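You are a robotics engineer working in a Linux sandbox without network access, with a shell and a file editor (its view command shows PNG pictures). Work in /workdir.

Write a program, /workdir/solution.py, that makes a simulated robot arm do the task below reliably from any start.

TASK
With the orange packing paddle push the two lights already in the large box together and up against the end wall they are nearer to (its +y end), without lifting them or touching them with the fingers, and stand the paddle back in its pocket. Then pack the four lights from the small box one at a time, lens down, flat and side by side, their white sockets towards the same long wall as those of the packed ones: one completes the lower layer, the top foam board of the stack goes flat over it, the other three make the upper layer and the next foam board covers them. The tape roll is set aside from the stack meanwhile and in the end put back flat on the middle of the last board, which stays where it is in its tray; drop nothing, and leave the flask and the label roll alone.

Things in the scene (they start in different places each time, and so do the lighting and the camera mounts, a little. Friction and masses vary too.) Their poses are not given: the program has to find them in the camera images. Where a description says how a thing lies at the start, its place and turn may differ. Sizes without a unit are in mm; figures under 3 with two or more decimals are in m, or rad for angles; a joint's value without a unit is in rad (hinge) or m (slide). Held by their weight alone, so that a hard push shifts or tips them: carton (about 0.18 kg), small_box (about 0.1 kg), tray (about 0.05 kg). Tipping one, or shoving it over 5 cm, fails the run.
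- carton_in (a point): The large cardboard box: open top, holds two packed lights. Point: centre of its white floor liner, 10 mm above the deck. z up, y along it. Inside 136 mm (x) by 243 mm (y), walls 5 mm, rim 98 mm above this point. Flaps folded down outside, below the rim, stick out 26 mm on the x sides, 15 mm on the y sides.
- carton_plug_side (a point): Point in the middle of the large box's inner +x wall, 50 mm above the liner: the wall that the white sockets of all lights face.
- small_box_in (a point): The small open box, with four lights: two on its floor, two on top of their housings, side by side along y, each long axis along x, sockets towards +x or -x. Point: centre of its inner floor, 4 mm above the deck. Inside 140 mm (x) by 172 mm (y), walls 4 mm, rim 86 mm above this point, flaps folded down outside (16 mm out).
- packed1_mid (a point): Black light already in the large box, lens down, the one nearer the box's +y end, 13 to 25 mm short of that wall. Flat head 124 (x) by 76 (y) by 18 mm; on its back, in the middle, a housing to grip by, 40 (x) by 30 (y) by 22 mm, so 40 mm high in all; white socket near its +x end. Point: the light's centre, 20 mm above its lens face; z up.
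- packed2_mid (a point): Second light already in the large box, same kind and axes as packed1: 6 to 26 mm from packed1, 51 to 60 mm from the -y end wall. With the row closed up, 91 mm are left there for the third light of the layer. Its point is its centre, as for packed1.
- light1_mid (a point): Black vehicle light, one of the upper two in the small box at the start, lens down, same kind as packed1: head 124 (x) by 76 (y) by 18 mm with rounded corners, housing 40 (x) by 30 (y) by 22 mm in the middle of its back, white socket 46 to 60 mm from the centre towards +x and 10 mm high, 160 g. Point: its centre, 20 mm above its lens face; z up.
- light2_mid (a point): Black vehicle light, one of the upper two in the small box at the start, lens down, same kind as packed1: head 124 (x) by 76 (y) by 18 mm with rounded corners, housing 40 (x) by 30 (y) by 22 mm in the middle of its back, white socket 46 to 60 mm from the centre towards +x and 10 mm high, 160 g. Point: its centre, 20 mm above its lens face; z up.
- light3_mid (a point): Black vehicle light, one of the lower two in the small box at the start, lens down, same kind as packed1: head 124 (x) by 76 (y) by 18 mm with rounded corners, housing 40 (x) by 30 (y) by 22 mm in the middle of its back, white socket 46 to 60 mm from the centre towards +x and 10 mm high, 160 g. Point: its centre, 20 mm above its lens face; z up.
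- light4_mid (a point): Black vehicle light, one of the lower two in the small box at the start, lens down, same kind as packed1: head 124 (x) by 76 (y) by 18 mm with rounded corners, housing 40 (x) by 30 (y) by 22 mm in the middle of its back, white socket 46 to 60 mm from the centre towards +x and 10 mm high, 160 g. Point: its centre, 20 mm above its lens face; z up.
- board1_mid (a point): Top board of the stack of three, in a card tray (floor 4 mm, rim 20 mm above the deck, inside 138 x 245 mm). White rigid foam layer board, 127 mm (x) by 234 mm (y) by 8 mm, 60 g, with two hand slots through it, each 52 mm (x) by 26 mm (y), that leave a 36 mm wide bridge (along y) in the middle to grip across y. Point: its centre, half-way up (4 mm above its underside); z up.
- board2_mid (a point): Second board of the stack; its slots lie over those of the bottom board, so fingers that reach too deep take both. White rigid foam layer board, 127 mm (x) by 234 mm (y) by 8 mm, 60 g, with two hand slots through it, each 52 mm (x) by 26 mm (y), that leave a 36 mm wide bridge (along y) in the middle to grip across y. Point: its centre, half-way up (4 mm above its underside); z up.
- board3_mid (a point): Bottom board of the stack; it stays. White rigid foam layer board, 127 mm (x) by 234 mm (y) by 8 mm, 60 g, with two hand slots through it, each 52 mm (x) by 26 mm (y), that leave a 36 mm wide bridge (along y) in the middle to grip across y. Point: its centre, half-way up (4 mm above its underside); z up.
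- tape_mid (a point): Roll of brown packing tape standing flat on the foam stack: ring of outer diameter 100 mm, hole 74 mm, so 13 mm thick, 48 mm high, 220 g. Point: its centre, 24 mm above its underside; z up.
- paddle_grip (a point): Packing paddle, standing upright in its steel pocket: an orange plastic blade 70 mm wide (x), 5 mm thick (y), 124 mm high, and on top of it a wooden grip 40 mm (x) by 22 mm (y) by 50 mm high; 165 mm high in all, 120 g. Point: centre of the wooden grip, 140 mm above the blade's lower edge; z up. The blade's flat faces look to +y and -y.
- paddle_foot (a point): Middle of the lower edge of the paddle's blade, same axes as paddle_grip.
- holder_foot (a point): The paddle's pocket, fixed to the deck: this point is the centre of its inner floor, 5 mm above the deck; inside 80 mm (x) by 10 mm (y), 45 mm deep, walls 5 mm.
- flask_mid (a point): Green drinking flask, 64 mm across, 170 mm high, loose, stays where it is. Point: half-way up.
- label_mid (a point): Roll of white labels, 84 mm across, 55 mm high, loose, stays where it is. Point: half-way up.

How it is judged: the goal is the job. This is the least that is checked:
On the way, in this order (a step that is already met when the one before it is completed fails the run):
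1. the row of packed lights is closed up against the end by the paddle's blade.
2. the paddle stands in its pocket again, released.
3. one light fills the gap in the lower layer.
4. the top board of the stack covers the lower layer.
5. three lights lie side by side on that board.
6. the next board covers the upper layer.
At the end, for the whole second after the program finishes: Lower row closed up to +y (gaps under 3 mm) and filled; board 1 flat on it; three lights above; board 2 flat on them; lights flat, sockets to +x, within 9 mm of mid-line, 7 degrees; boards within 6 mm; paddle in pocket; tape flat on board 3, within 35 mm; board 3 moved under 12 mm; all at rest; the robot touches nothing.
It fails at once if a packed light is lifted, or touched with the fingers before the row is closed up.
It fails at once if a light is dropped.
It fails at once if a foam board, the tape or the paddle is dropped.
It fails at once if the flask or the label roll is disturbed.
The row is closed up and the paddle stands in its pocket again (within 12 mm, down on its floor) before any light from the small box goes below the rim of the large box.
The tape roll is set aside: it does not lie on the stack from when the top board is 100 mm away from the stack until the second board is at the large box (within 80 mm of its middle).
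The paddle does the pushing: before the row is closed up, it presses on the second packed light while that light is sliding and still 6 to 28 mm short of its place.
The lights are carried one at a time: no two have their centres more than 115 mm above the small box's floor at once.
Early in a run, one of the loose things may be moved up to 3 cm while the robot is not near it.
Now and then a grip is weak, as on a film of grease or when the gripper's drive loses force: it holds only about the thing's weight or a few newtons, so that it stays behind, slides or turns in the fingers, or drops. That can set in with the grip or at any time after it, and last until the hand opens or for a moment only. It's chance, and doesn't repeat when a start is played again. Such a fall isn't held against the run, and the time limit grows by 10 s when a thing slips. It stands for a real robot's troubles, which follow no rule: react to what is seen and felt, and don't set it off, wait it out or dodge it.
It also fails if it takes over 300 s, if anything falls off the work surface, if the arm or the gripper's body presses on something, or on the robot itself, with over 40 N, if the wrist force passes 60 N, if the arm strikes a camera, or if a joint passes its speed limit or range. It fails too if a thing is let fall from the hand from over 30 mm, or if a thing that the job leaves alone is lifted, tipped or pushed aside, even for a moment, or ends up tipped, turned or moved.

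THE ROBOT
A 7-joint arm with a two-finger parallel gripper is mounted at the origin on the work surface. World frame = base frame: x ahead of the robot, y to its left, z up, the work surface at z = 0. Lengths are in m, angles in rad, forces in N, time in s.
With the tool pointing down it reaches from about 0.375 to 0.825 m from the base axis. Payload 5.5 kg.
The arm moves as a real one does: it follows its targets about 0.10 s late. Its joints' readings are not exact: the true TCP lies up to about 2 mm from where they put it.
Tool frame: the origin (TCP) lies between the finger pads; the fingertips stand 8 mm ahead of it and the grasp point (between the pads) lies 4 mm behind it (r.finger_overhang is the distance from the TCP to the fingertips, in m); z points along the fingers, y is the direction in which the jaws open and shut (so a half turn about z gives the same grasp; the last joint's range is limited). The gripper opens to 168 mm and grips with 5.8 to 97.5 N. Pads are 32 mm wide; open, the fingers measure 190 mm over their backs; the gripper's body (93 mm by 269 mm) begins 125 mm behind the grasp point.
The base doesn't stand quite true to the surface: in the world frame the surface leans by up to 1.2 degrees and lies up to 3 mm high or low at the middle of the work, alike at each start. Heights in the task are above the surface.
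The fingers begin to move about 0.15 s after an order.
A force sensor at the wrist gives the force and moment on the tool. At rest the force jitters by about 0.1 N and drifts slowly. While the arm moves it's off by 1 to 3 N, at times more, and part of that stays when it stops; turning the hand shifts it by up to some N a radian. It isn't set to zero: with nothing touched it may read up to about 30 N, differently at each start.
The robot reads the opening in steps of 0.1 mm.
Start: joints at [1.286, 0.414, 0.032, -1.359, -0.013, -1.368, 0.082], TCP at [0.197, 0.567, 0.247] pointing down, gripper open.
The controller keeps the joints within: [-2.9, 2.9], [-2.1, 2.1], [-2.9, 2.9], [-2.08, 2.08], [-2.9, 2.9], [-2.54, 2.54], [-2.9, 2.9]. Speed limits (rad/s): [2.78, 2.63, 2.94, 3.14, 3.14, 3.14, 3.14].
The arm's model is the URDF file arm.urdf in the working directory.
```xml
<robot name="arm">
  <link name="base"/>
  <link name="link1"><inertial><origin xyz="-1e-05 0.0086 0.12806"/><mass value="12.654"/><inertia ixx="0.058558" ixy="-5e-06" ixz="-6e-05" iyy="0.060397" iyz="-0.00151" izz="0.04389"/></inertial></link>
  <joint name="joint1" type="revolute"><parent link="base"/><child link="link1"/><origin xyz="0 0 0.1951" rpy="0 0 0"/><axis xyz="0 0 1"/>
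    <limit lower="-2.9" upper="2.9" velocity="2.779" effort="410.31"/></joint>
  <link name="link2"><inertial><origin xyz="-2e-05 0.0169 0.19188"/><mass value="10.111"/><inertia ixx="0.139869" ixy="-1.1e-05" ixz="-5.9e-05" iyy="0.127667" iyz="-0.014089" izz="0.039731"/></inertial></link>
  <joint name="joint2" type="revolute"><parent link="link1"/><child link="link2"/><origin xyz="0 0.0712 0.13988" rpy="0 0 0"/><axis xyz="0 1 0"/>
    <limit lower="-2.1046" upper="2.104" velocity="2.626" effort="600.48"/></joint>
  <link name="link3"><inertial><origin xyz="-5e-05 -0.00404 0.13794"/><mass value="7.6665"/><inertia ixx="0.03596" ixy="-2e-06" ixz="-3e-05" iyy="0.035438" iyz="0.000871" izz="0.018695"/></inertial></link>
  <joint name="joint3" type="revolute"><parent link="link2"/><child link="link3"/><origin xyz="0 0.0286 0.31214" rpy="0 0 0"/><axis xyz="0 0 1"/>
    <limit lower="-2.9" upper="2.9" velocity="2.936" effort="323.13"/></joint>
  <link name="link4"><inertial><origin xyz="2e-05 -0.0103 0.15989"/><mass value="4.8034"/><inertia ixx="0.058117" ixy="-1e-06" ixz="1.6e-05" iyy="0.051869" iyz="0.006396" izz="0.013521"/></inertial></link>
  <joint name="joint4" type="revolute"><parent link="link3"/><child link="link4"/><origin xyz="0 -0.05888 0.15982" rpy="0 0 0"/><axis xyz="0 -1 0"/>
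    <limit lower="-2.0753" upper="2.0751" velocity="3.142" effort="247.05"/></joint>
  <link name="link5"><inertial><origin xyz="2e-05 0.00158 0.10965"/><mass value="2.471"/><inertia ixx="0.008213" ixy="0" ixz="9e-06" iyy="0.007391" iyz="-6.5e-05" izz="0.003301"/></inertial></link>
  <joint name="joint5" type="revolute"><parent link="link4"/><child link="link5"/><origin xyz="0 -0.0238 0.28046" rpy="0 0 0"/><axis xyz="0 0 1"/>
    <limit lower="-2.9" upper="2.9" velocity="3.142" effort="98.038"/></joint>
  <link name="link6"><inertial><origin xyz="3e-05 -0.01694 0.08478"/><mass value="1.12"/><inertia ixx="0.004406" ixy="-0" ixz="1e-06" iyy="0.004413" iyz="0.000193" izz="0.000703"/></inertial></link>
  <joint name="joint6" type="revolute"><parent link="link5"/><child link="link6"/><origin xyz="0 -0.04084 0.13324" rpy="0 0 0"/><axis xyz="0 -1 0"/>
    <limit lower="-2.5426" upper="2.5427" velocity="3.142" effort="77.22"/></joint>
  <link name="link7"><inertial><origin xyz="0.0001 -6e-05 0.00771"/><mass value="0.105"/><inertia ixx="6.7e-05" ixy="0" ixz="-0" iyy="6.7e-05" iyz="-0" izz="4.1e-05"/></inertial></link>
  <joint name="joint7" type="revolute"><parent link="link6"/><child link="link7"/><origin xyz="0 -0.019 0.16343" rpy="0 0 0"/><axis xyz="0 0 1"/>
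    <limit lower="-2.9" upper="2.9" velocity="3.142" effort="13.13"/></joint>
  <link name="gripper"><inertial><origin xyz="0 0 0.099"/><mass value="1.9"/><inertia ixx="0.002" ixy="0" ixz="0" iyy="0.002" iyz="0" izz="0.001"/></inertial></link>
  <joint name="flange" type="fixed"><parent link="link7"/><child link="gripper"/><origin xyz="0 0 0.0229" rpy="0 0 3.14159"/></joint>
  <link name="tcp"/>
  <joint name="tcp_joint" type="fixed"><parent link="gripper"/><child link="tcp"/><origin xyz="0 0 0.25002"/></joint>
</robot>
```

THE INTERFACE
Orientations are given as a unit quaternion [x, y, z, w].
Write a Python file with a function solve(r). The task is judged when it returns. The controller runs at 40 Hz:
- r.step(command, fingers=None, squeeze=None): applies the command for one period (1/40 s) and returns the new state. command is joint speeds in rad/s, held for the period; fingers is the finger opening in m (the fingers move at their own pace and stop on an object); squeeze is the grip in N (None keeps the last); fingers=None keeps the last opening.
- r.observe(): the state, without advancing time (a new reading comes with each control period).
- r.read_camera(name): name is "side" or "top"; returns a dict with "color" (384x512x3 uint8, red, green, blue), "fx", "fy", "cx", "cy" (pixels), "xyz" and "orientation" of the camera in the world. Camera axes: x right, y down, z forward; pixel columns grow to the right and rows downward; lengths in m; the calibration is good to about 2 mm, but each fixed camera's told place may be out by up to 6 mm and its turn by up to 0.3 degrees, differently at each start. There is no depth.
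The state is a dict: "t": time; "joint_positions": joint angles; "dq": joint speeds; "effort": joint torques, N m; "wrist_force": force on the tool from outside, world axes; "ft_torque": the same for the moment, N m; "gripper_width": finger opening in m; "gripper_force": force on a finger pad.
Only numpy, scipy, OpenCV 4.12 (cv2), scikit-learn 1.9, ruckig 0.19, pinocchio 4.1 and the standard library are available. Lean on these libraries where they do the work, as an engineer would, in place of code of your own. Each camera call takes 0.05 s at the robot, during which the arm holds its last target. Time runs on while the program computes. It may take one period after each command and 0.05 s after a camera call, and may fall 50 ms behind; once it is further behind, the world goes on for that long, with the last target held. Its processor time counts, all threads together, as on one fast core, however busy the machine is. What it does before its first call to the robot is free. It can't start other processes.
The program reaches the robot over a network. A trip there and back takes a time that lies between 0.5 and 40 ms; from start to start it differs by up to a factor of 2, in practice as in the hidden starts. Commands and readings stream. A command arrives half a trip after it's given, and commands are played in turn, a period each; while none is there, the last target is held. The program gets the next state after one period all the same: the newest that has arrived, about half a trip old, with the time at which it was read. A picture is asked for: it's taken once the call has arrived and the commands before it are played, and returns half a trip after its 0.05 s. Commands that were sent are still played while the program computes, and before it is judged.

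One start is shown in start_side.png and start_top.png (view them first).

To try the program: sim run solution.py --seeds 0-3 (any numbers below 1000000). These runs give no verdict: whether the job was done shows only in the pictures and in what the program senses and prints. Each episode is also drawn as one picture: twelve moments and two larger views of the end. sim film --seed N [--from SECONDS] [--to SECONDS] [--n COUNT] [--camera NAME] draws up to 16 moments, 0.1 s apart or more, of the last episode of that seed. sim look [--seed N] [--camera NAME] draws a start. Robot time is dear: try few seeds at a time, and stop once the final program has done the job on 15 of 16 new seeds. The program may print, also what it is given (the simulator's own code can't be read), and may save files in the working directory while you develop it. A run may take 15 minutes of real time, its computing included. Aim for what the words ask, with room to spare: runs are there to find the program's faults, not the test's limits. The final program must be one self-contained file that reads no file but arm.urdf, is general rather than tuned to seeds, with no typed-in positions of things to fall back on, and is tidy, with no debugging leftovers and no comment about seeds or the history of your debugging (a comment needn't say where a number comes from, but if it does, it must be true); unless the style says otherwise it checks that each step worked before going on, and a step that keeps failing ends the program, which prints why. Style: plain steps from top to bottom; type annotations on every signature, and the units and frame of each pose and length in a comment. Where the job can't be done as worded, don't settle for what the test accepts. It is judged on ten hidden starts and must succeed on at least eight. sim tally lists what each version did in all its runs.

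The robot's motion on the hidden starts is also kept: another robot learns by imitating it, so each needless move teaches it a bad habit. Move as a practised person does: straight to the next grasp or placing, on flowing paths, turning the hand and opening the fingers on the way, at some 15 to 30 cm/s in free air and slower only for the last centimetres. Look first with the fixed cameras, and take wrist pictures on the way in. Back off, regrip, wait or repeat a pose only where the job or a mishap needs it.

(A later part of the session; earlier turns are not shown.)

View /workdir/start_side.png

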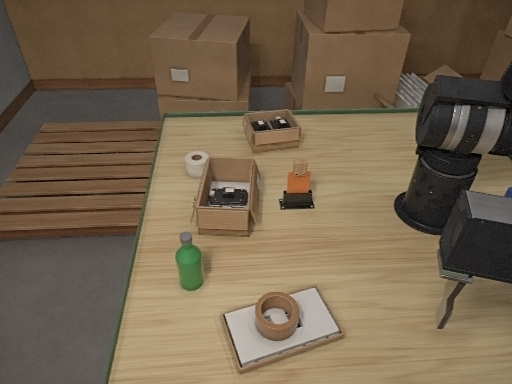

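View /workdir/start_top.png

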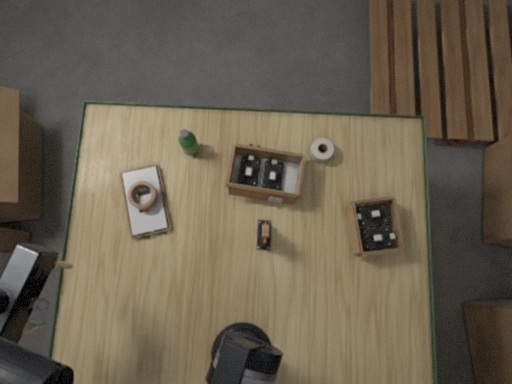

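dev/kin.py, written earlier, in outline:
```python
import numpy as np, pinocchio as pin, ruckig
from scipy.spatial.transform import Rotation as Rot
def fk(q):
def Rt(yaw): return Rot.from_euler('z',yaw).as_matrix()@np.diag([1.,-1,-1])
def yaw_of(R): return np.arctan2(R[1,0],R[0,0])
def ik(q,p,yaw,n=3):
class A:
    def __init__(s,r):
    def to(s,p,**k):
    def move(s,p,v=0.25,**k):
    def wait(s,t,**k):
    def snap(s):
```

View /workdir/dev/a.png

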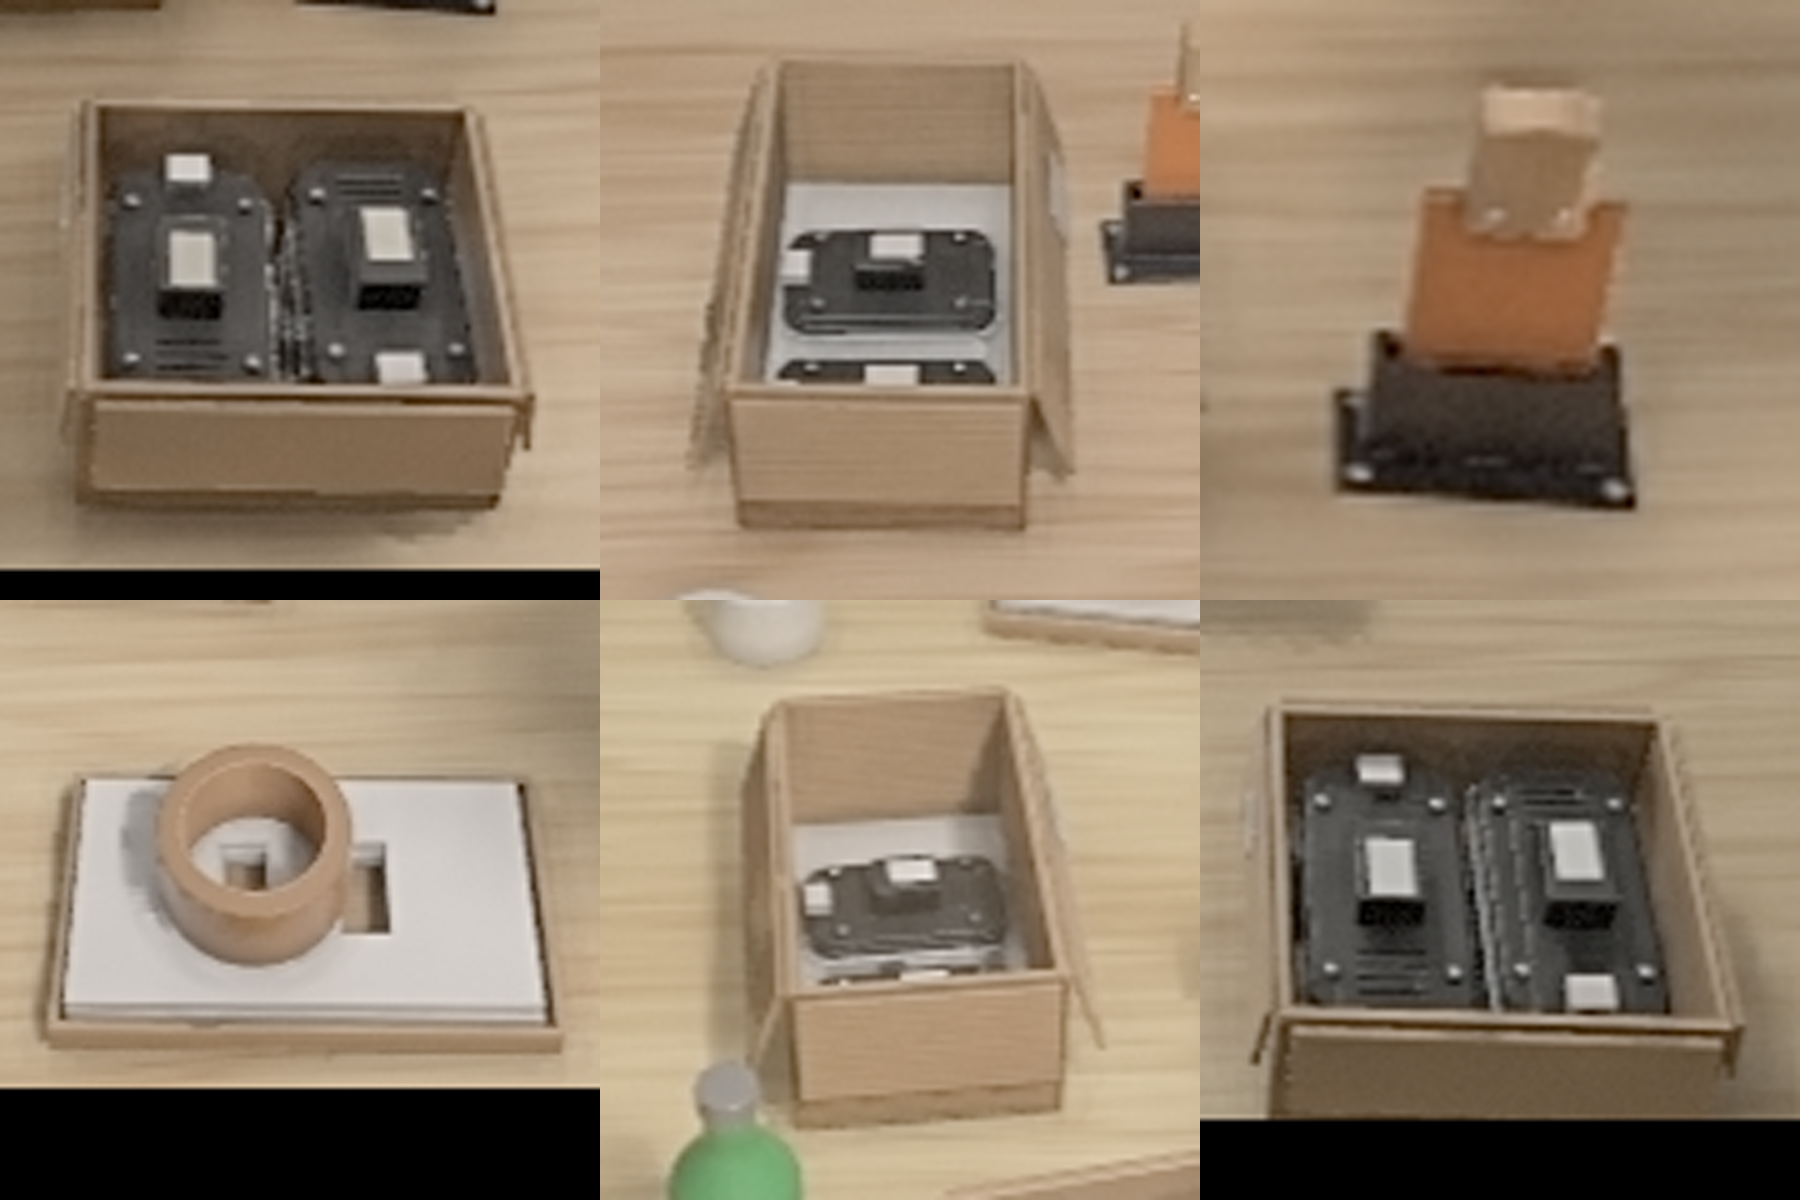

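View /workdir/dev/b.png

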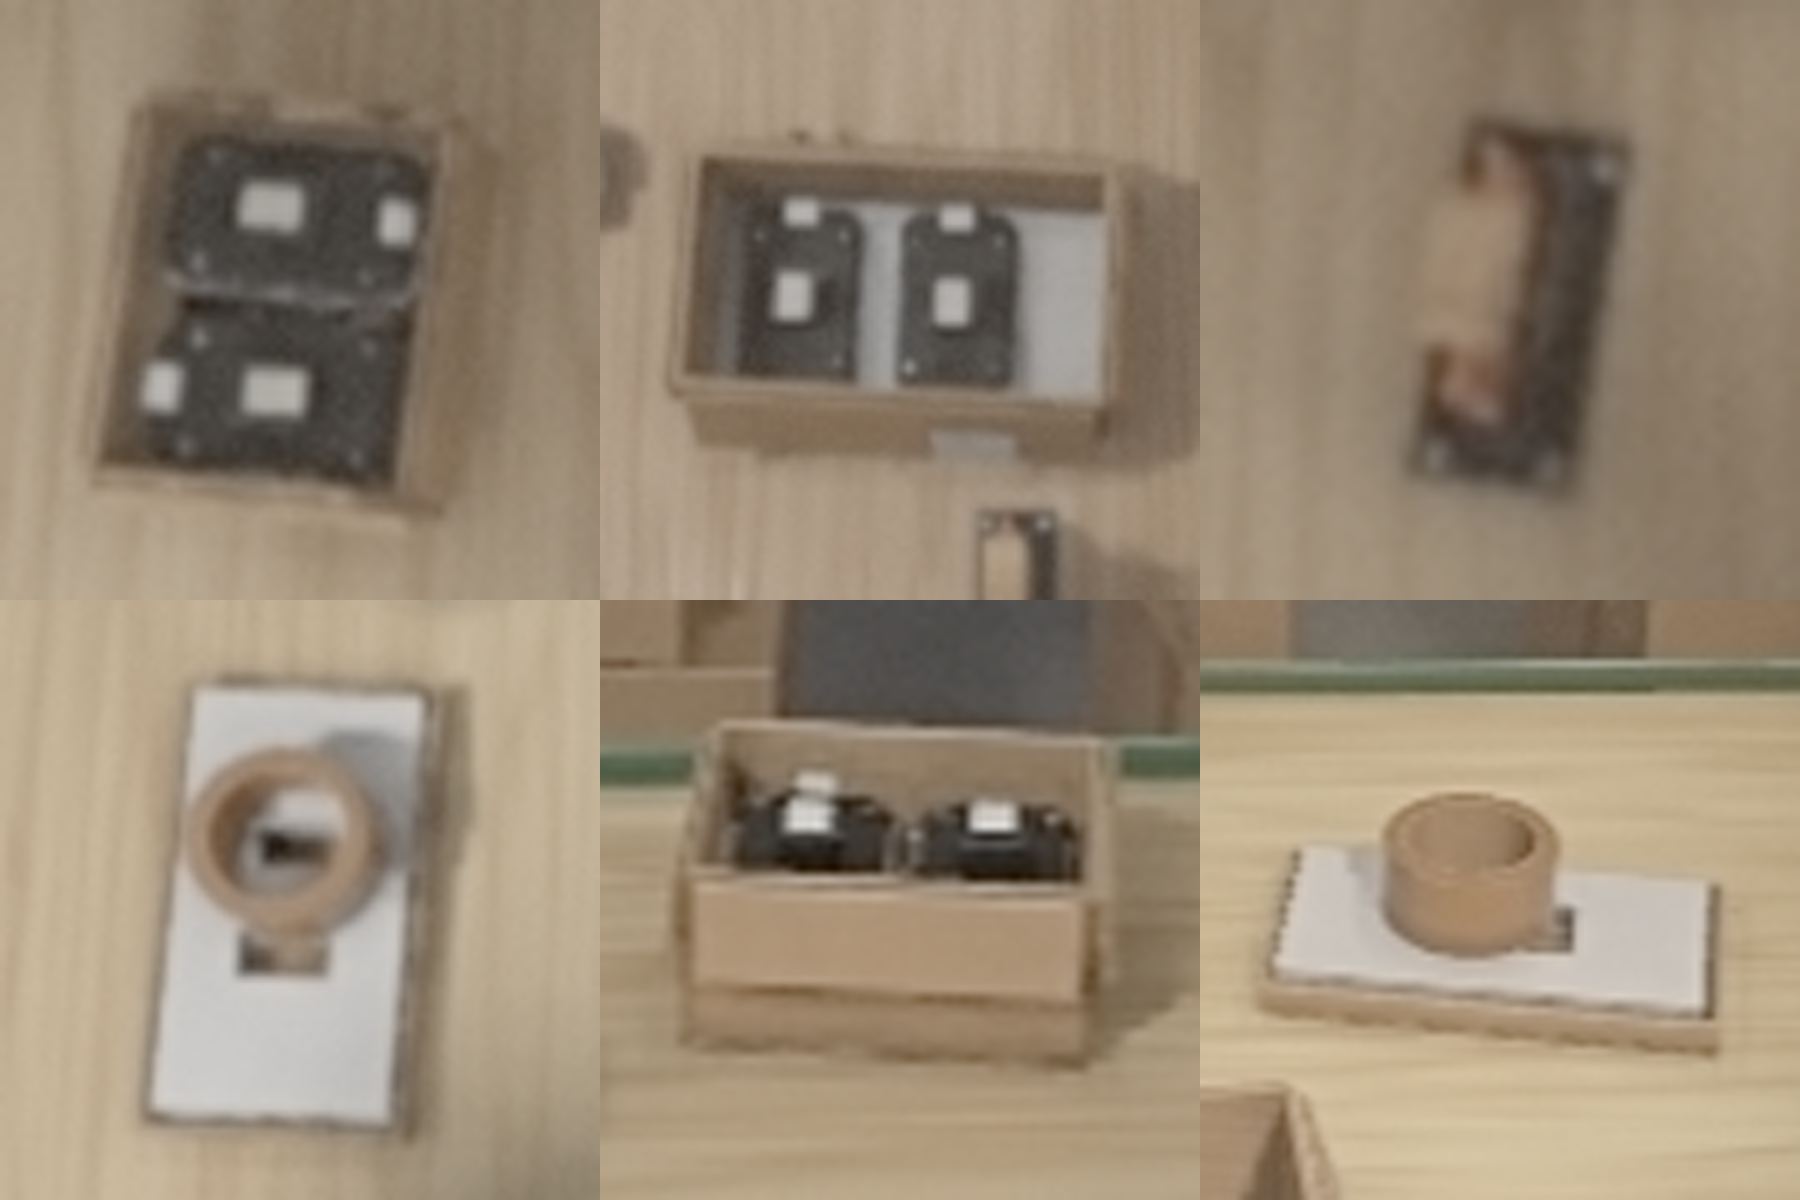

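```bash
cd /workdir; mkdir -p dev/p2; cat > dev/probe2.py <<'E'
import sys; sys.path.insert(0,'/workdir/dev')
from kin import *
import pickle
def solve(r):
  a=A(r); a.snap(); key=int(a.pics[0]['top']['xyz'][0]*1e5); print(key)
  try:
    a.move([0.25,0.52,0.017,1.2],fingers=0.0,squeeze=20); a.touch(); 
    a.move([0.25,0.52,0.21,1.2],fingers=0.05)
    for p in ([0.55,0.38,0.2,1.57],[0.65,0.0,0.2,0],[0.47,0.0,0.2,-1.57],[0.55,-0.38,0.2,-1.57]):
        a.move(p); a.wait(.3); a.snap()
    a.move([0.3,-0.52,0.2,-1.2],fingers=0); a.move([0.25,-0.52,0.018,-1.2]); a.touch()
  finally:
    pickle.dump((a.log,a.pics),open(f'/workdir/dev/p2/{key}.pk','wb'))
E
sim run dev/probe2.py --seeds 1-5
```

```text
seed 1: ran (19.74 s)
  peaks (forces smoothed over 0.04 s; joint_speed as a share of its limit): {'wrist_N': 20.74, 'joint_speed': 0.54}
  printed:
    26321
    touch [0.2503  0.52044 0.01118] [0.25   0.52   0.0101 1.2   ] 13.0
    touch [ 0.25019 -0.52052  0.01263] [ 0.25   -0.52    0.0115 -1.2   ] 11.66
seed 2: ran (19.74 s)
  peaks (forces smoothed over 0.04 s; joint_speed as a share of its limit): {'wrist_N': 20.84, 'joint_speed': 0.54}
  printed:
    27469
    touch [0.25029 0.52042 0.01117] [0.25   0.52   0.0101 1.2   ] 12.96
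    touch [ 0.25019 -0.52049  0.0126 ] [ 0.25   -0.52    0.0115 -1.2   ] 12.3
seed 3: ran (19.73 s)
  peaks (forces smoothed over 0.04 s; joint_speed as a share of its limit): {'wrist_N': 20.84, 'joint_speed': 0.54}
  printed:
    28773
    touch [0.25028 0.52045 0.01118] [0.25   0.52   0.0101 1.2   ] 13.34
    touch [ 0.25018 -0.52052  0.0126 ] [ 0.25   -0.52    0.0115 -1.2   ] 12.32
seed 4: ran (19.71 s)
  peaks (forces smoothed over 0.04 s; joint_speed as a share of its limit): {'wrist_N': 20.89, 'joint_speed': 0.54}
  printed:
    26430
    touch [0.25028 0.52041 0.01124] [0.25   0.52   0.0102 1.2   ] 3.35
    touch [ 0.25019 -0.52049  0.01261] [ 0.25   -0.52    0.0115 -1.2   ] 11.33
seed 5: ran (19.73 s)
  peaks (forces smoothed over 0.04 s; joint_speed as a share of its limit): {'wrist_N': 20.86, 'joint_speed': 0.54}
  printed:
    27308
    touch [0.2503  0.52046 0.01117] [0.25   0.52   0.0101 1.2   ] 13.51
    touch [ 0.25021 -0.52053  0.01263] [ 0.25   -0.52    0.0115 -1.2   ] 11.97
seed 1 drawn, picture: /workdir/pics/film_33_1.png
seed 2 drawn, picture: /workdir/pics/film_33_2.png
seed 3 drawn, picture: /workdir/pics/film_33_3.png
seed 4 drawn, picture: /workdir/pics/film_33_4.png
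seed 5 drawn, picture: /workdir/pics/film_33_5.png
5 run
```

```bash
cd /workdir; mkdir -p dev/parts; cat > dev/parts/0_head.py <<'E'
"""Close up the row in the carton with the paddle, then pack four lights and two foam boards.

Frames and units
    Lengths are in m, angles in rad, forces in N and times in s.
    The *deck frame* is the base frame, tilted and raised so that the work surface is z = 0.
    A *pose* is (x, y, z, yaw) in the deck frame. A thing's pose is that of the middle of its
    underside, with the axes of the task. The hand's pose is that of the point midway between its
    fingertips, which point straight down; the jaws move along its y axis.

Method
    Things are located by drawing a model of them and fitting it to both cameras' pictures. The
    cameras' mounting errors are found by fitting the hand's body in the same way. Pictures are
    taken while the arm stands still anyway, as the fingers close or open.
"""
from __future__ import annotations

from collections.abc import Callable, Iterator, Sequence
from dataclasses import dataclass, field
from itertools import combinations
from typing import Any

import cv2
import numpy as np
import pinocchio as pin
import ruckig
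from numpy.typing import ArrayLike
from scipy.optimize import least_squares
from scipy.spatial.transform import Rotation

Array = np.ndarray
Colour = tuple[float, float, float]  # red, green, blue, as shares of the deck's brightness

# The work surface in the base frame, z = a x + b y + c, measured by touching it with the fingers.
DECK_PLANE = (-0.00909, -0.00135, 0.00621)
DECK = pin.SE3(Rotation.from_rotvec([DECK_PLANE[1], -DECK_PLANE[0], 0.0]).as_matrix(),
               np.array([0.0, 0.0, DECK_PLANE[2]]))  # the deck frame in the base frame


class Failure(Exception):
    """A step could not be done."""


def turn(yaw: float) -> Array:
    """Rotation matrix for a turn about z."""
    c, s = np.cos(yaw), np.sin(yaw)
    return np.array([[c, -s, 0.0], [s, c, 0.0], [0.0, 0.0, 1.0]])


def wrap(angle: float, period: float = 2 * np.pi) -> float:
    """The angle nearest to zero that is equal to this one but for whole periods."""
    return (angle + period / 2) % period - period / 2


def shifted(pose: Array, x: float = 0.0, y: float = 0.0, z: float = 0.0, yaw: float = 0.0) -> Array:
    """The pose that lies at (x, y, z, yaw) in the frame of the given pose."""
    return np.r_[pose[:3] + turn(pose[3]) @ (x, y, z), pose[3] + yaw]


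def relative(pose: Array, frame: Array) -> Array:
    """A pose as (x, y, z, yaw) in the frame of another pose."""
    return np.r_[(pose[:3] - frame[:3]) @ turn(frame[3]), wrap(pose[3] - frame[3])]


def apart(a: Array, b: Array) -> float:
    """Horizontal distance between two points or poses."""
    return float(np.hypot(a[0] - b[0], a[1] - b[1]))


E
cat > dev/parts/1_models.py <<'E'
# ---------------------------------------------------------------------------------------------
# Models of the things, each in its own frame
# ---------------------------------------------------------------------------------------------

WOOD: Colour = (1.15, 1.05, 0.80)
CARD: Colour = (1.00, 0.78, 0.56)
WHITE: Colour = (1.25, 1.25, 1.25)
GREY: Colour = (0.70, 0.70, 0.70)
BLACK: Colour = (0.28, 0.28, 0.28)
ORANGE: Colour = (1.25, 0.66, 0.28)
GREEN: Colour = (0.30, 0.72, 0.32)
SHADE = 0.75  # brightness of an upright face against a level one

LIGHT_WIDTH, LIGHT_HEIGHT, HEAD_HEIGHT = 0.076, 0.040, 0.018
BOARD_HEIGHT, TAPE_HEIGHT, PADDLE_HEIGHT = 0.008, 0.048, 0.165
BLADE_THICKNESS = 0.005
CARTON_LENGTH, CARTON_FLOOR, CARTON_RIM = 0.243, 0.010, 0.108
BOX_FLOOR, TRAY_FLOOR, POCKET_FLOOR, POCKET_RIM = 0.004, 0.004, 0.005, 0.050


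@dataclass
class Face:
    """A flat convex face. Faces that share a part name are given one colour when fitted."""
    corners: Array  # (n, 3), anticlockwise seen from outside
    colour: Array
    part: str
    rank: float  # the height that decides the drawing order: the cameras look from above


class Shape:
    """Faces packed into arrays for drawing."""

    def __init__(self, faces: list[Face]) -> None:
        self.corners = np.vstack([f.corners for f in faces])
        self.starts = np.cumsum([0] + [len(f.corners) for f in faces])
        normals = np.array([np.cross(f.corners[1] - f.corners[0], f.corners[2] - f.corners[1])
                            for f in faces])
        self.normals = normals / np.linalg.norm(normals, axis=1, keepdims=True)
        self.ranks = np.array([f.rank for f in faces])
        self.colours = np.array([f.colour for f in faces], np.float32)
        self.parts = np.unique([f.part for f in faces], return_inverse=True)[1]
        self.size = np.abs(self.corners).max(axis=0)  # half length, half width, height


def outline(x: float, y: float, radius: float = 0.0, at: ArrayLike = (0.0, 0.0)) -> Array:
    """Corners (n, 2) of an x by y rectangle, anticlockwise, rounded with the given radius."""
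    signs = np.array([[1, 1], [-1, 1], [-1, -1], [1, -1]])
    if radius == 0:
        return signs * (x / 2, y / 2) + at
    count = 6 if 2 * radius == x else 3
    angles = (np.arange(4 * count) + 0.5) * np.pi / (2 * count)
    centres = np.repeat(signs, count, axis=0) * (x / 2 - radius, y / 2 - radius)
    return centres + radius / np.cos(np.pi / (6 * count)) * np.c_[np.cos(angles), np.sin(angles)] + at


def disc(diameter: float) -> Array:
    """Corners (n, 2) of a circle."""
    return outline(diameter, diameter, diameter / 2)


def lid(part: str, edge: Array, z: float, colour: Colour) -> list[Face]:
    """A level face at height z."""
    return [Face(np.c_[edge, np.full(len(edge), z)], np.array(colour), part, z)]


def band(part: str, lower: Array, z0: float, upper: Array, z1: float, colour: Colour,
         rank: float) -> list[Face]:
    """The faces that join one outline at height z0 to another at z1."""
    count, faces = len(lower), []
    for i in range(count):
        j = (i + 1) % count
        corners = np.c_[[lower[i], lower[j], upper[j], upper[i]], [z0, z0, z1, z1]]
        if z0 == z1:
            faces.append(Face(corners, np.array(colour), part, rank))
        else:
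            side = i if count == 4 else 8 * i // count
            faces.append(Face(corners, SHADE * np.array(colour), f"{part} {side}", rank))
    return faces


def prism(part: str, edge: Array, z0: float, z1: float, colour: Colour) -> list[Face]:
    """An upright solid between two heights."""
    return band(part, edge, z0, edge, z1, colour, z1 - 1e-4) + lid(part, edge, z1, colour)


def tube(part: str, inner: Array, outer: Array, floor: float, z1: float, colour: Colour) -> list[Face]:
    """Upright walls from the ground to z1, of which the inside shows down to the floor."""
    return (band(f"{part} inside", inner, z1, inner, floor, colour, floor - 1e-4)
            + band(f"{part} outside", outer, 0.0, outer, z1, colour, z1 - 1e-4)
            + band(f"{part} rim", outer, z1, inner, z1, colour, z1))


def open_box(x: float, y: float, wall: float, floor: float, rim: float, lining: Colour,
             flaps: Sequence[tuple[float, float]] = ()) -> Shape:
    """A card box, x by y inside. Flaps: how far they stick out and hang down, for the x and y sides."""
    inner, outer = outline(x, y), outline(x + 2 * wall, y + 2 * wall)
    faces = lid("floor", inner, floor, lining) + tube("wall", inner, outer, floor, rim, CARD)
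    for i in range(4 if flaps else 0):
        a, b = outer[i], outer[(i + 1) % 4]
        out, down = flaps[1 - i % 2]
        away = out * (a + b) / np.linalg.norm(a + b)
        corners = np.c_[[a + away, b + away, b, a], [rim - down, rim - down, rim, rim]]
        faces.append(Face(corners, 0.85 * np.array(CARD), f"flap {i}", rim - 5e-5))
        faces.append(Face(corners[::-1], SHADE * np.array(CARD), f"under flap {i}", 0.0))
    return Shape(faces)


def light_shape(label: ArrayLike = (0.028, 0.020), socket: float = 0.022, round_: float = 0.02) -> Shape:
    head = outline(0.124, LIGHT_WIDTH, round_)
    sides = band("head", head, 0.0, head, HEAD_HEIGHT, BLACK, HEAD_HEIGHT - 1e-4)
    return Shape([Face(f.corners, f.colour, "edge", f.rank) for f in sides]
                 + lid("back", head, HEAD_HEIGHT, BLACK)
                 + prism("socket", outline(0.014, socket, at=(0.053, 0.0)), HEAD_HEIGHT, 0.028, WHITE)
                 + prism("housing", outline(0.040, 0.030), HEAD_HEIGHT, LIGHT_HEIGHT, BLACK)
                 + lid("label", outline(*label), LIGHT_HEIGHT + 1e-4, WHITE))


def board_shape() -> Shape:
    edge = outline(0.127, 0.234)
    faces = band("edge", edge, 0.0, edge, BOARD_HEIGHT, WHITE, BOARD_HEIGHT - 1e-4)
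    faces += lid("top", outline(0.127, 0.036), BOARD_HEIGHT, WHITE)
    for sign in (1, -1):
        slot = outline(0.052, 0.026, at=(0.0, sign * 0.031))
        faces += band("slot", slot, BOARD_HEIGHT, slot, 0.0, WHITE, 1e-4)
        faces += lid("top", outline(0.127, 0.073, at=(0.0, sign * 0.0805)), BOARD_HEIGHT, WHITE)
        for x in (0.04475, -0.04475):
            faces += lid("top", outline(0.0375, 0.026, at=(x, sign * 0.031)), BOARD_HEIGHT, WHITE)
    return Shape(faces)


def pocket_shape(plate: ArrayLike = (0.106, 0.044), thick: float = 0.004) -> Shape:
    return Shape(prism("plate", outline(*plate), 0.0, thick, BLACK)
                 + tube("wall", outline(0.080, 0.010), outline(0.090, 0.020), POCKET_FLOOR, POCKET_RIM, BLACK))


def paddle_shape() -> Shape:
    blade, sunk = outline(0.070, BLADE_THICKNESS), POCKET_RIM - POCKET_FLOOR
    return Shape(band("blade", blade, 0.0, blade, sunk, ORANGE, sunk - 1e-3)
                 + prism("blade", blade, sunk, 0.124, ORANGE)
                 + prism("grip", outline(0.040, 0.022), 0.115, PADDLE_HEIGHT, (1.2, 0.95, 0.7)))


def flask_shape() -> Shape:
    return Shape(band("body", disc(0.064), 0.0, disc(0.064), 0.112, GREEN, 0.112)
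                 + band("shoulder", disc(0.064), 0.112, disc(0.024), 0.148, GREEN, 0.148)
                 + prism("cap", disc(0.028), 0.150, 0.170, GREY))


LIGHT, BOARD, POCKET, PADDLE, FLASK = light_shape(), board_shape(), pocket_shape(), paddle_shape(), flask_shape()
CARTON = open_box(0.136, CARTON_LENGTH, 0.005, CARTON_FLOOR, CARTON_RIM, (1.0, 1.0, 1.0),
                  ((0.026, 0.070), (0.015, 0.070)))
SMALL_BOX = open_box(0.140, 0.172, 0.004, BOX_FLOOR, 0.090, (0.6, 0.47, 0.34), ((0.014, 0.050), (0.014, 0.050)))
TRAY = open_box(0.138, 0.245, 0.003, TRAY_FLOOR, 0.020, (0.6, 0.47, 0.34))
TAPE = Shape(tube("roll", disc(0.074), disc(0.100), 0.0, TAPE_HEIGHT, CARD))
LABEL_ROLL = Shape(prism("roll", disc(0.084), 0.0, 0.055, WHITE) + lid("core", disc(0.032), 0.0551, (0.5, 0.35, 0.2)))
BODY_RISE = 0.137  # from the fingertips up to the underside of the hand's body
HAND_BODY = Shape(band("side", outline(0.058, 0.269), 0.0, outline(0.058, 0.269), 0.09, BLACK, 0.0)
                  + lid("top", outline(0.058, 0.269), 0.09, GREY))


@dataclass(eq=False)
class Thing:
    name: str
    shape: Shape
    pose: Array
    holder: Thing | None = None  # the box, tray or pocket that it lies in


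E
cat > dev/parts/2_vision.py <<'E'
# ---------------------------------------------------------------------------------------------
# Drawing the models and fitting them to pictures
# ---------------------------------------------------------------------------------------------

Window = tuple[int, int, int, int]  # first column, first row, last column + 1, last row + 1
LENS_BLUR = {"top": 0.85, "side": 0.55}  # pixels


@dataclass
class Camera:
    """A pinhole camera in the deck frame."""
    focal: Array
    centre: Array
    axes: Array
    position: Array

    def project(self, points: Array) -> Array:
        local = (points - self.position) @ self.axes
        return local[..., :2] / local[..., 2:] * self.focal + self.centre

    def rays(self, pixels: Array) -> Array:
        """Directions through pixels, scaled to unit depth."""
        return (pixels - self.centre) / self.focal @ self.axes[:, :2].T + self.axes[:, 2]

    def point(self, pixels: Array, z: ArrayLike) -> Array:
        """The points at height z that are seen at the pixels."""
        rays = self.rays(pixels)
        return self.position + rays * ((z - self.position[2]) / rays[..., 2])[..., None]

    def corrected(self, error: Array) -> Camera:
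        """This camera, moved by error[:3] and turned by the rotation vector error[3:]."""
        return Camera(self.focal, self.centre, pin.exp3(error[3:]) @ self.axes, self.position + error[:3])


@dataclass
class View:
    """One picture, in units of the deck's brightness, and which of its pixels may be used."""
    name: str
    camera: Camera
    image: Array
    clear: Array


@dataclass
class Drawing:
    """An image of face numbers in drawing order (0 is the deck), and tables by face number."""
    faces: Array
    owner: Array  # index of the thing
    part: Array
    colour: Array
    normal: Array
    offset: Array  # of the face's plane from the camera, along its normal
    depths: Array  # nearest and farthest


def corners_of(thing: Thing) -> Array:
    return thing.shape.corners @ turn(thing.pose[3]).T + thing.pose[:3]


def window_round(view: View, things: Sequence[Thing], margin: int) -> Window | None:
    """The part of the picture that shows the things, if any does."""
    pixels = view.camera.project(np.vstack([corners_of(t) for t in things]))
    low = np.maximum(pixels.min(axis=0) - margin, 0).astype(int)
    high = np.minimum(pixels.max(axis=0) + margin + 1, view.image.shape[1::-1]).astype(int)
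    return (*low, *high) if (high - low > margin + 4).all() else None


def cut(image: Array, window: Window) -> Array:
    return image[window[1]:window[3], window[0]:window[2]]


def draw(camera: Camera, things: Sequence[Thing], window: Window, fine: int) -> Drawing:
    """Paint the things from far to near and from low to high, with fine x fine samples a pixel."""
    size = (np.array(window[2:]) - window[:2]) * fine
    polygons, rows = [], [np.r_[-np.inf, 0.0, -1, 0, WOOD, np.zeros(6)][None]]
    for index, thing in enumerate(things):
        shape, corners = thing.shape, corners_of(thing)
        pixels = (camera.project(corners) - window[:2] + 0.5) * fine - 0.5
        if (pixels.max(axis=0) < 0).any() or (pixels.min(axis=0) > size).any():
            continue
        firsts, normals = shape.starts[:-1], shape.normals @ turn(thing.pose[3]).T
        offsets = np.einsum("ij,ij->i", normals, corners[firsts] - camera.position)
        depths = (corners - camera.position) @ camera.axes[:, 2]
        shown, ones = np.flatnonzero(offsets < 0), np.ones(len(firsts))
        fixed_point = np.rint(pixels * 16).astype(np.int32)
        polygons += [fixed_point[shape.starts[i]:shape.starts[i + 1]] for i in shown]
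        nearness = -apart((thing.holder or thing).pose, camera.position)
        rows.append(np.column_stack([
            nearness * ones, shape.ranks + thing.pose[2], index * ones, 100 * (index + 1) + shape.parts,
            shape.colours, normals, offsets,
            np.minimum.reduceat(depths, firsts), np.maximum.reduceat(depths, firsts)])[shown])
    table = np.vstack(rows)
    order = np.lexsort((table[:, 1], table[:, 0]))
    faces = np.zeros(size[::-1], np.uint16)
    for number, row in enumerate(order[1:].tolist(), 1):
        cv2.fillConvexPoly(faces, polygons[row - 1], number, shift=4)
    table = table[order]
    return Drawing(faces, table[:, 2].astype(int), table[:, 3].astype(int),
                   table[:, 4:7].astype(np.float32), table[:, 7:10], table[:, 10], table[:, 11:])


def detail(image: Array, clear: Array, blur: float) -> Array:
    """Blur an image and take its local mean off, so that edges count and shading does not."""
    mask = clear[..., None]
    smooth = cv2.GaussianBlur(image, (0, 0), blur) * mask
    return smooth - cv2.blur(smooth, (7, 7)) * (mask / np.maximum(cv2.blur(clear, (7, 7)), 0.05)[..., None])


def snap(view: View, scene: Sequence[Thing], movers: Sequence[Thing], reach: float,
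         turns: ArrayLike = (0.0,)) -> float:
    """Move things as one to where they match the picture best, and return that correlation.

    They are tried up to `reach` away and with each of the `turns` about the first of them.
    """
    pivot = movers[0].pose.copy()
    offsets = [relative(t.pose, pivot) for t in movers]
    indices = [scene.index(t) for t in movers]
    depth = (pivot[:3] - view.camera.position) @ view.camera.axes[:, 2]
    pixels = int(reach / depth * view.camera.focal[0]) + 1
    best, best_pose = -1.0, pivot

    def put(pose: Array) -> None:
        for thing, offset in zip(movers, offsets):
            thing.pose = shifted(pose, *offset)

    for angle in turns:
        put(shifted(pivot, yaw=angle))
        window = window_round(view, movers, 2)
        if window is None:
            continue
        drawing, size = draw(view.camera, scene, window, 2), cut(view.clear, window).shape[::-1]
        model = cv2.resize(drawing.colour[drawing.faces], size, interpolation=cv2.INTER_AREA)
        own = np.isin(drawing.owner, indices).astype(np.float32)[drawing.faces[::2, ::2]]
        if movers[0].holder is None or movers[0].shape is not LIGHT:
            own = cv2.dilate(own, np.ones((5, 5)))
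        own *= cut(view.clear, window)
        if own.sum() < 60:
            continue
        model = cv2.GaussianBlur(model, (0, 0), LENS_BLUR[view.name])
        model = (model - np.tensordot(own, model, 2) / own.sum()) * own[..., None]
        wide = (max(window[0] - pixels, 0), max(window[1] - pixels, 0), window[2] + pixels, window[3] + pixels)
        scores = correlate(cut(view.image, wide), model, own)
        _, score, _, corner = cv2.minMaxLoc(scores)
        if score > best:
            middle = np.r_[pivot[:2], pivot[2] + movers[0].shape.size[2] / 2]
            moved = view.camera.point(view.camera.project(middle) + corner + wide[:2] - window[:2], middle[2])
            best, best_pose = score, np.r_[moved[:2], pivot[2], pivot[3] + angle]
    put(best_pose)
    return best


def correlate(image: Array, model: Array, mask: Array) -> Array:
    """Normalised correlation, at each offset, of an image with a masked model of zero mean."""
    planes = cv2.split(image)
    energy = cv2.matchTemplate(sum(p * p for p in planes), mask, cv2.TM_CCORR)
    energy -= sum(cv2.matchTemplate(p, mask, cv2.TM_CCORR) ** 2 for p in planes) / mask.sum()
    energy = np.maximum(energy, 0.01 * mask.sum()) * (model ** 2).sum()
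    return cv2.matchTemplate(image, model, cv2.TM_CCORR) / np.sqrt(energy + 1e-9)


def edge_motion(view: View, drawing: Drawing, window: Window, colours: Array, slots: Array,
                poses: Array) -> Array:
    """How each pixel's colour changes with the movers' x, y and yaw: (rows, columns, 3 * unknowns).

    An edge moves with the face that was painted last. `slots` gives each face's mover, or -1.
    """
    camera, faces = view.camera, drawing.faces
    height, width = window[3] - window[1], window[2] - window[0]
    fine, count = faces.shape[0] // height, 9 * len(poses)
    cells, amounts = [], []
    for axis, (before, after) in enumerate(((faces[:, :-1], faces[:, 1:]), (faces[:-1], faces[1:]))):
        row, column = np.divmod(np.flatnonzero(before != after), before.shape[1])
        a, b = before[row, column], after[row, column]
        keep = (slots[np.maximum(a, b)] >= 0) & (drawing.part[a] != drawing.part[b])
        a, b, row, column = a[keep], b[keep], row[keep], column[keep]
        face = np.maximum(a, b)
        pixels = (np.c_[column, row] + 0.5) / fine - 0.5 + window[:2]
        rays = camera.rays(pixels)
        slope = np.minimum(np.einsum("ij,ij->i", rays, drawing.normal[face]), -1e-6)
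        depth = np.clip(drawing.offset[face] / slope, *drawing.depths[face].T)
        lever = camera.position + rays * depth[:, None] - poses[slots[face], :3]
        flow = (camera.focal[axis] * camera.axes[:, axis]
                - np.outer(pixels[:, axis] - camera.centre[axis], camera.axes[:, 2])) / depth[:, None]
        flow[:, 2] = flow[:, 1] * lever[:, 0] - flow[:, 0] * lever[:, 1]
        amounts.append(flow[:, :, None] * (colours[a] - colours[b])[:, None] / fine)
        cells.append(((row // fine * width + column // fine) * count + 9 * slots[face])[:, None] + np.arange(9))
    total = np.bincount(np.vstack(cells).ravel(), np.vstack(amounts).ravel(), height * width * count)
    return total.astype(np.float32).reshape(height, width, count)


def refine(view: View, scene: Sequence[Thing], movers: Sequence[Thing], rounds: int = 8) -> list[Array]:
    """Fit the movers' x, y and yaw, and every part's colour, to a picture by Gauss-Newton steps.

    Returns each mover's covariance of (x, y, yaw).
    """
    fine, soften, noise, unknowns = 4, 0.6, 0.05, 3 * len(movers)
    scale = np.tile([0.004, 0.004, 0.06], len(movers))  # the largest step
    window = window_round(view, movers, 6)
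    if window is None:
        return [np.eye(3) for _ in movers]
    clear, blur = cut(view.clear, window), np.hypot(LENS_BLUR[view.name], soften)
    height, width = clear.shape
    seen = detail(cut(view.image, window), clear, soften).reshape(-1, 3)
    cell = np.arange(height * width, dtype=np.int32).reshape(height, width).repeat(fine, 0).repeat(fine, 1)
    slot_of = np.array([movers.index(t) if t in movers else -1 for t in scene] + [-1])
    weight = np.ones((height * width, 1), np.float32)
    for number in range(rounds):
        drawing = draw(view.camera, scene, window, fine)
        _, first, part = np.unique(drawing.part, return_index=True, return_inverse=True)
        cover = np.bincount((cell * len(first) + part.astype(np.int32)[drawing.faces]).ravel(),
                            minlength=height * width * len(first))
        cover = cover.astype(np.float32).reshape(height, width, -1) / fine ** 2
        if len(first) < 2:
            return [np.eye(3) for _ in movers]
        cover = detail(cover, clear, blur).reshape(height * width, -1)
        weighted, usual = cover * weight, drawing.colour[first]
        trust = 3.0 if number < 2 else 0.15  # in the usual colours
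        inverse = np.linalg.inv(weighted.T @ cover + trust * np.eye(len(first))).astype(np.float32)
        colours = inverse @ (weighted.T @ seen + trust * usual)
        error = seen - cover @ colours
        poses = np.array([t.pose for t in movers])
        slopes = edge_motion(view, drawing, window, colours[part], slot_of[drawing.owner], poses)
        slopes = detail(slopes, clear, blur).reshape(height * width, unknowns, 3)
        normal, gradient = np.zeros((unknowns, unknowns)), np.zeros(unknowns)
        for channel in range(3):
            slope = np.ascontiguousarray(slopes[:, :, channel])
            coupling = weighted.T @ slope
            normal += (slope * weight).T @ slope - coupling.T @ inverse @ coupling
            gradient += slope.T @ (error[:, channel] * weight[:, 0])
        covariance = np.linalg.inv(normal / (3 * noise ** 2) + np.diag((2 * scale) ** -2.0))
        step = np.clip(covariance @ gradient / (3 * noise ** 2), -scale, scale)
        for thing, change in zip(movers, step.reshape(-1, 3)):
            thing.pose = thing.pose + np.insert(change, 2, 0.0)
        weight = 1 / (1 + (error ** 2).mean(axis=1, keepdims=True) / 0.06 ** 2)
        if number >= 2 and (np.abs(step) < 0.05 * scale).all():
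            break
    DEBUG.update(seen=seen.reshape(height, width, 3), error=error.reshape(height, width, 3), window=window, rounds=number + 1, colours=colours, parts=drawing.part[first], cost=float(np.log1p((error ** 2).mean(axis=1) / 0.06 ** 2).sum()))
    return [covariance[i:i + 3, i:i + 3] for i in range(0, unknowns, 3)]

DEBUG = {}

E
cat > dev/t1.py <<'E'
import pickle,time,sys
src=''.join(open(f'/workdir/dev/parts/{n}.py').read() for n in ('0_head','1_models','2_vision'))
exec(compile(src,'x','exec'))
cv2.setNumThreads(1)
def mkview(name,c):
    P=DECK.inverse()*pin.SE3(Rotation.from_quat(c['orientation']).as_matrix(),np.array(c['xyz']))
    cam=Camera(np.array([c['fx'],c['fy']]),np.array([c['cx'],c['cy']]),P.rotation.copy(),P.translation.copy())
    im=c['color'].astype('f4')
    g=np.mgrid[0.35:0.8:0.03,-0.5:0.5:0.04].reshape(2,-1).T
    px=cam.project(np.c_[g,0*g[:,0]]).astype(int).clip(0,[511,383])
    return View(name,cam,im/np.float32(np.median(im[px[:,1],px[:,0]].mean(1))),np.ones(im.shape[:2],'f4'))
def plan(view,z,cell=0.004):
    g=np.mgrid[0.2:0.92:cell,-0.62:0.62:cell]; P=np.stack([g[0],g[1],0*g[0]+z],-1)
    return cv2.remap(view.image,view.camera.project(P).astype('f4'),None,cv2.INTER_LINEAR),P
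def peaks(score,P,n,r=12):
    out=[]; score=score.copy()
    for i in range(n):
        _,s,_,(u,v)=cv2.minMaxLoc(score); out.append((s,P[v,u])); cv2.circle(score,(u,v),r,-9,-1)
    return out
if __name__=='__main__':
  for i in range(24):
    d=pickle.load(open(f'/workdir/dev/cap/s{i}.pk','rb')); top=mkview('top',d['top'][0]); side=mkview('side',d['side'][0])
    im,P=plan(top,0.06); g=im[...,2]
    rr=np.hypot(*np.mgrid[-7:8,-7:8]); ring=((rr>5.5)&(rr<7)).astype('u1')
    sc=cv2.blur(g,(3,3))-cv2.dilate(cv2.blur(im[...,0],(2,2)),ring)
    print(i,[round(s,2) for s,p in peaks(sc,P,6,7)],end=' ')
    w=np.clip((g-0.75)*5,0,1)*(g>0.88*im[...,0])
    print([(round(s,2),p[:2].round(2).tolist()) for s,p in peaks(cv2.GaussianBlur(w.astype('f4'),(0,0),16),P,2,40)],end=' ')
    print([(round(s,2)) for s,p in peaks(cv2.blur(im[...,1]-im[...,0],(9,9)),P,2,30)],end=' ')
    im,P=plan(side,0.09); print([(round(s,2),p[:2].round(2).tolist()) for s,p in peaks(cv2.blur((im[...,0]-im[...,1])/(im[...,0]+.1),(15,11)),P,2,30)])
E
cd dev; python t1.py
```

```text
0 [0.87, 0.8, 0.79, 0.78, 0.3, 0.27] [(0.37, [0.38, 0.37]), (0.25, [0.54, 0.38])] [0.37, 0.04] [(0.41, [0.42, -0.15]), (0.23, [0.92, 0.02])]
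1 [1.06, 1.02, 0.95, 0.91, 0.36, 0.33] [(0.37, [0.51, 0.4]), (0.2, [0.67, 0.38])] [0.37, 0.01] [(0.39, [0.42, -0.0]), (0.26, [0.91, -0.08])]
2 [1.03, 0.92, 0.84, 0.81, 0.23, 0.12] [(0.34, [0.38, 0.34]), (0.24, [0.54, 0.35])] [0.34, 0.01] [(0.39, [0.43, 0.06]), (0.21, [0.66, 0.0])]
3 [0.83, 0.81, 0.79, 0.73, 0.46, 0.28] [(0.35, [0.45, 0.42]), (0.22, [0.61, 0.4])] [0.3, 0.01] [(0.38, [0.44, 0.08]), (0.23, [0.92, 0.1])]
4 [1.01, 0.98, 0.92, 0.91, 0.35, 0.32] [(0.34, [0.48, 0.33]), (0.25, [0.64, 0.32])] [0.37, 0.02] [(0.35, [0.41, 0.14]), (0.23, [0.64, -0.11])]
5 [0.94, 0.85, 0.77, 0.66, 0.44, 0.41] [(0.35, [0.41, -0.34]), (0.29, [0.25, -0.32])] [0.33, 0.02] [(0.41, [0.42, 0.2]), (0.24, [0.38, -0.24])]
6 [0.92, 0.9, 0.89, 0.87, 0.44, 0.35] [(0.34, [0.52, 0.25]), (0.22, [0.36, 0.3])] [0.26, -0.0] [(0.35, [0.48, 0.02]), (0.23, [0.6, 0.14])]
7 [0.81, 0.77, 0.75, 0.75, 0.54, 0.36] [(0.38, [0.44, -0.27]), (0.28, [0.6, -0.26])] [0.28, 0.02] [(0.41, [0.4, 0.17]), (0.25, [0.56, 0.22])]
8 [0.96, 0.94, 0.92, 0.9, 0.31, 0.26] [(0.36, [0.38, -0.31]), (0.21, [0.54, -0.33])] [0.32, 0.01] [(0.37, [0.41, 0.17]), (0.23, [0.92, -0.15])]
9 [0.86, 0.85, 0.84, 0.83, 0.32, 0.29] [(0.36, [0.35, -0.24]), (0.19, [0.51, -0.25])] [0.42, 0.03] [(0.32, [0.41, 0.13]), (0.24, [0.57, 0.27])]
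10 [0.76, 0.72, 0.71, 0.71, 0.44, 0.24] [(0.36, [0.41, 0.29]), (0.25, [0.57, 0.28])] [0.36, 0.01] [(0.34, [0.42, 0.18]), (0.21, [0.92, -0.42])]
11 [0.93, 0.9, 0.84, 0.83, 0.41, 0.14] [(0.36, [0.36, -0.31]), (0.24, [0.52, -0.29])] [0.37, 0.01] [(0.34, [0.4, -0.15]), (0.24, [0.45, -0.31])]
12 [0.91, 0.81, 0.8, 0.76, 0.63, 0.56] [(0.36, [0.44, 0.31]), (0.23, [0.6, 0.27])] [0.28, 0.02] [(0.4, [0.46, 0.01]), (0.24, [0.66, -0.17])]
13 [0.74, 0.73, 0.72, 0.71, 0.5, 0.47] [(0.39, [0.38, 0.4]), (0.21, [0.62, 0.08])] [0.26, -0.0] [(0.39, [0.43, 0.08]), (0.22, [0.91, 0.1])]
14 [0.94, 0.94, 0.82, 0.81, 0.47, 0.26] [(0.36, [0.42, -0.37]), (0.24, [0.58, -0.41])] [0.21, -0.0] [(0.4, [0.45, 0.04]), (0.26, [0.51, -0.37])]
15 [0.74, 0.73, 0.72, 0.66, 0.37, 0.16] [(0.36, [0.48, -0.33]), (0.23, [0.32, -0.33])] [0.2, -0.0] [(0.42, [0.4, -0.16]), (0.27, [0.42, -0.32])]
16 [0.92, 0.89, 0.79, 0.68, 0.6, 0.48] [(0.34, [0.38, 0.3]), (0.24, [0.54, 0.29])] [0.26, 0.01] [(0.41, [0.41, 0.14]), (0.26, [0.56, -0.22])]
17 [0.84, 0.82, 0.79, 0.75, 0.58, 0.31] [(0.38, [0.48, -0.3]), (0.31, [0.64, -0.26])] [0.28, -0.0] [(0.41, [0.42, 0.14]), (0.22, [0.56, -0.27])]
18 [0.9, 0.82, 0.73, 0.68, 0.51, 0.17] [(0.36, [0.52, -0.37]), (0.26, [0.36, -0.36])] [0.25, 0.02] [(0.42, [0.4, 0.18]), (0.25, [0.61, -0.02])]
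19 [0.81, 0.78, 0.69, 0.69, 0.41, 0.32] [(0.36, [0.38, -0.32]), (0.21, [0.54, -0.31])] [0.22, 0.01] [(0.43, [0.42, 0.12]), (0.24, [0.47, -0.32])]
20 [0.92, 0.91, 0.91, 0.89, 0.42, 0.28] [(0.34, [0.41, -0.39]), (0.24, [0.57, -0.41])] [0.31, 0.02] [(0.37, [0.4, -0.15]), (0.24, [0.69, -0.18])]
21 [0.69, 0.66, 0.66, 0.64, 0.51, 0.15] [(0.35, [0.42, -0.26]), (0.22, [0.58, -0.26])] [0.17, -0.0] [(0.38, [0.41, 0.19]), (0.24, [0.51, -0.27])]
22 [0.83, 0.76, 0.73, 0.7, 0.3, 0.24] [(0.32, [0.43, 0.37]), (0.25, [0.58, 0.4])] [0.23, 0.02] [(0.41, [0.43, 0.02]), (0.25, [0.68, -0.15])]
23 [0.88, 0.86, 0.79, 0.78, 0.65, 0.28] [(0.32, [0.42, -0.4]), (0.25, [0.56, -0.48])] [0.2, 0.0] [(0.33, [0.39, -0.14]), (0.21, [0.48, -0.35])]
```

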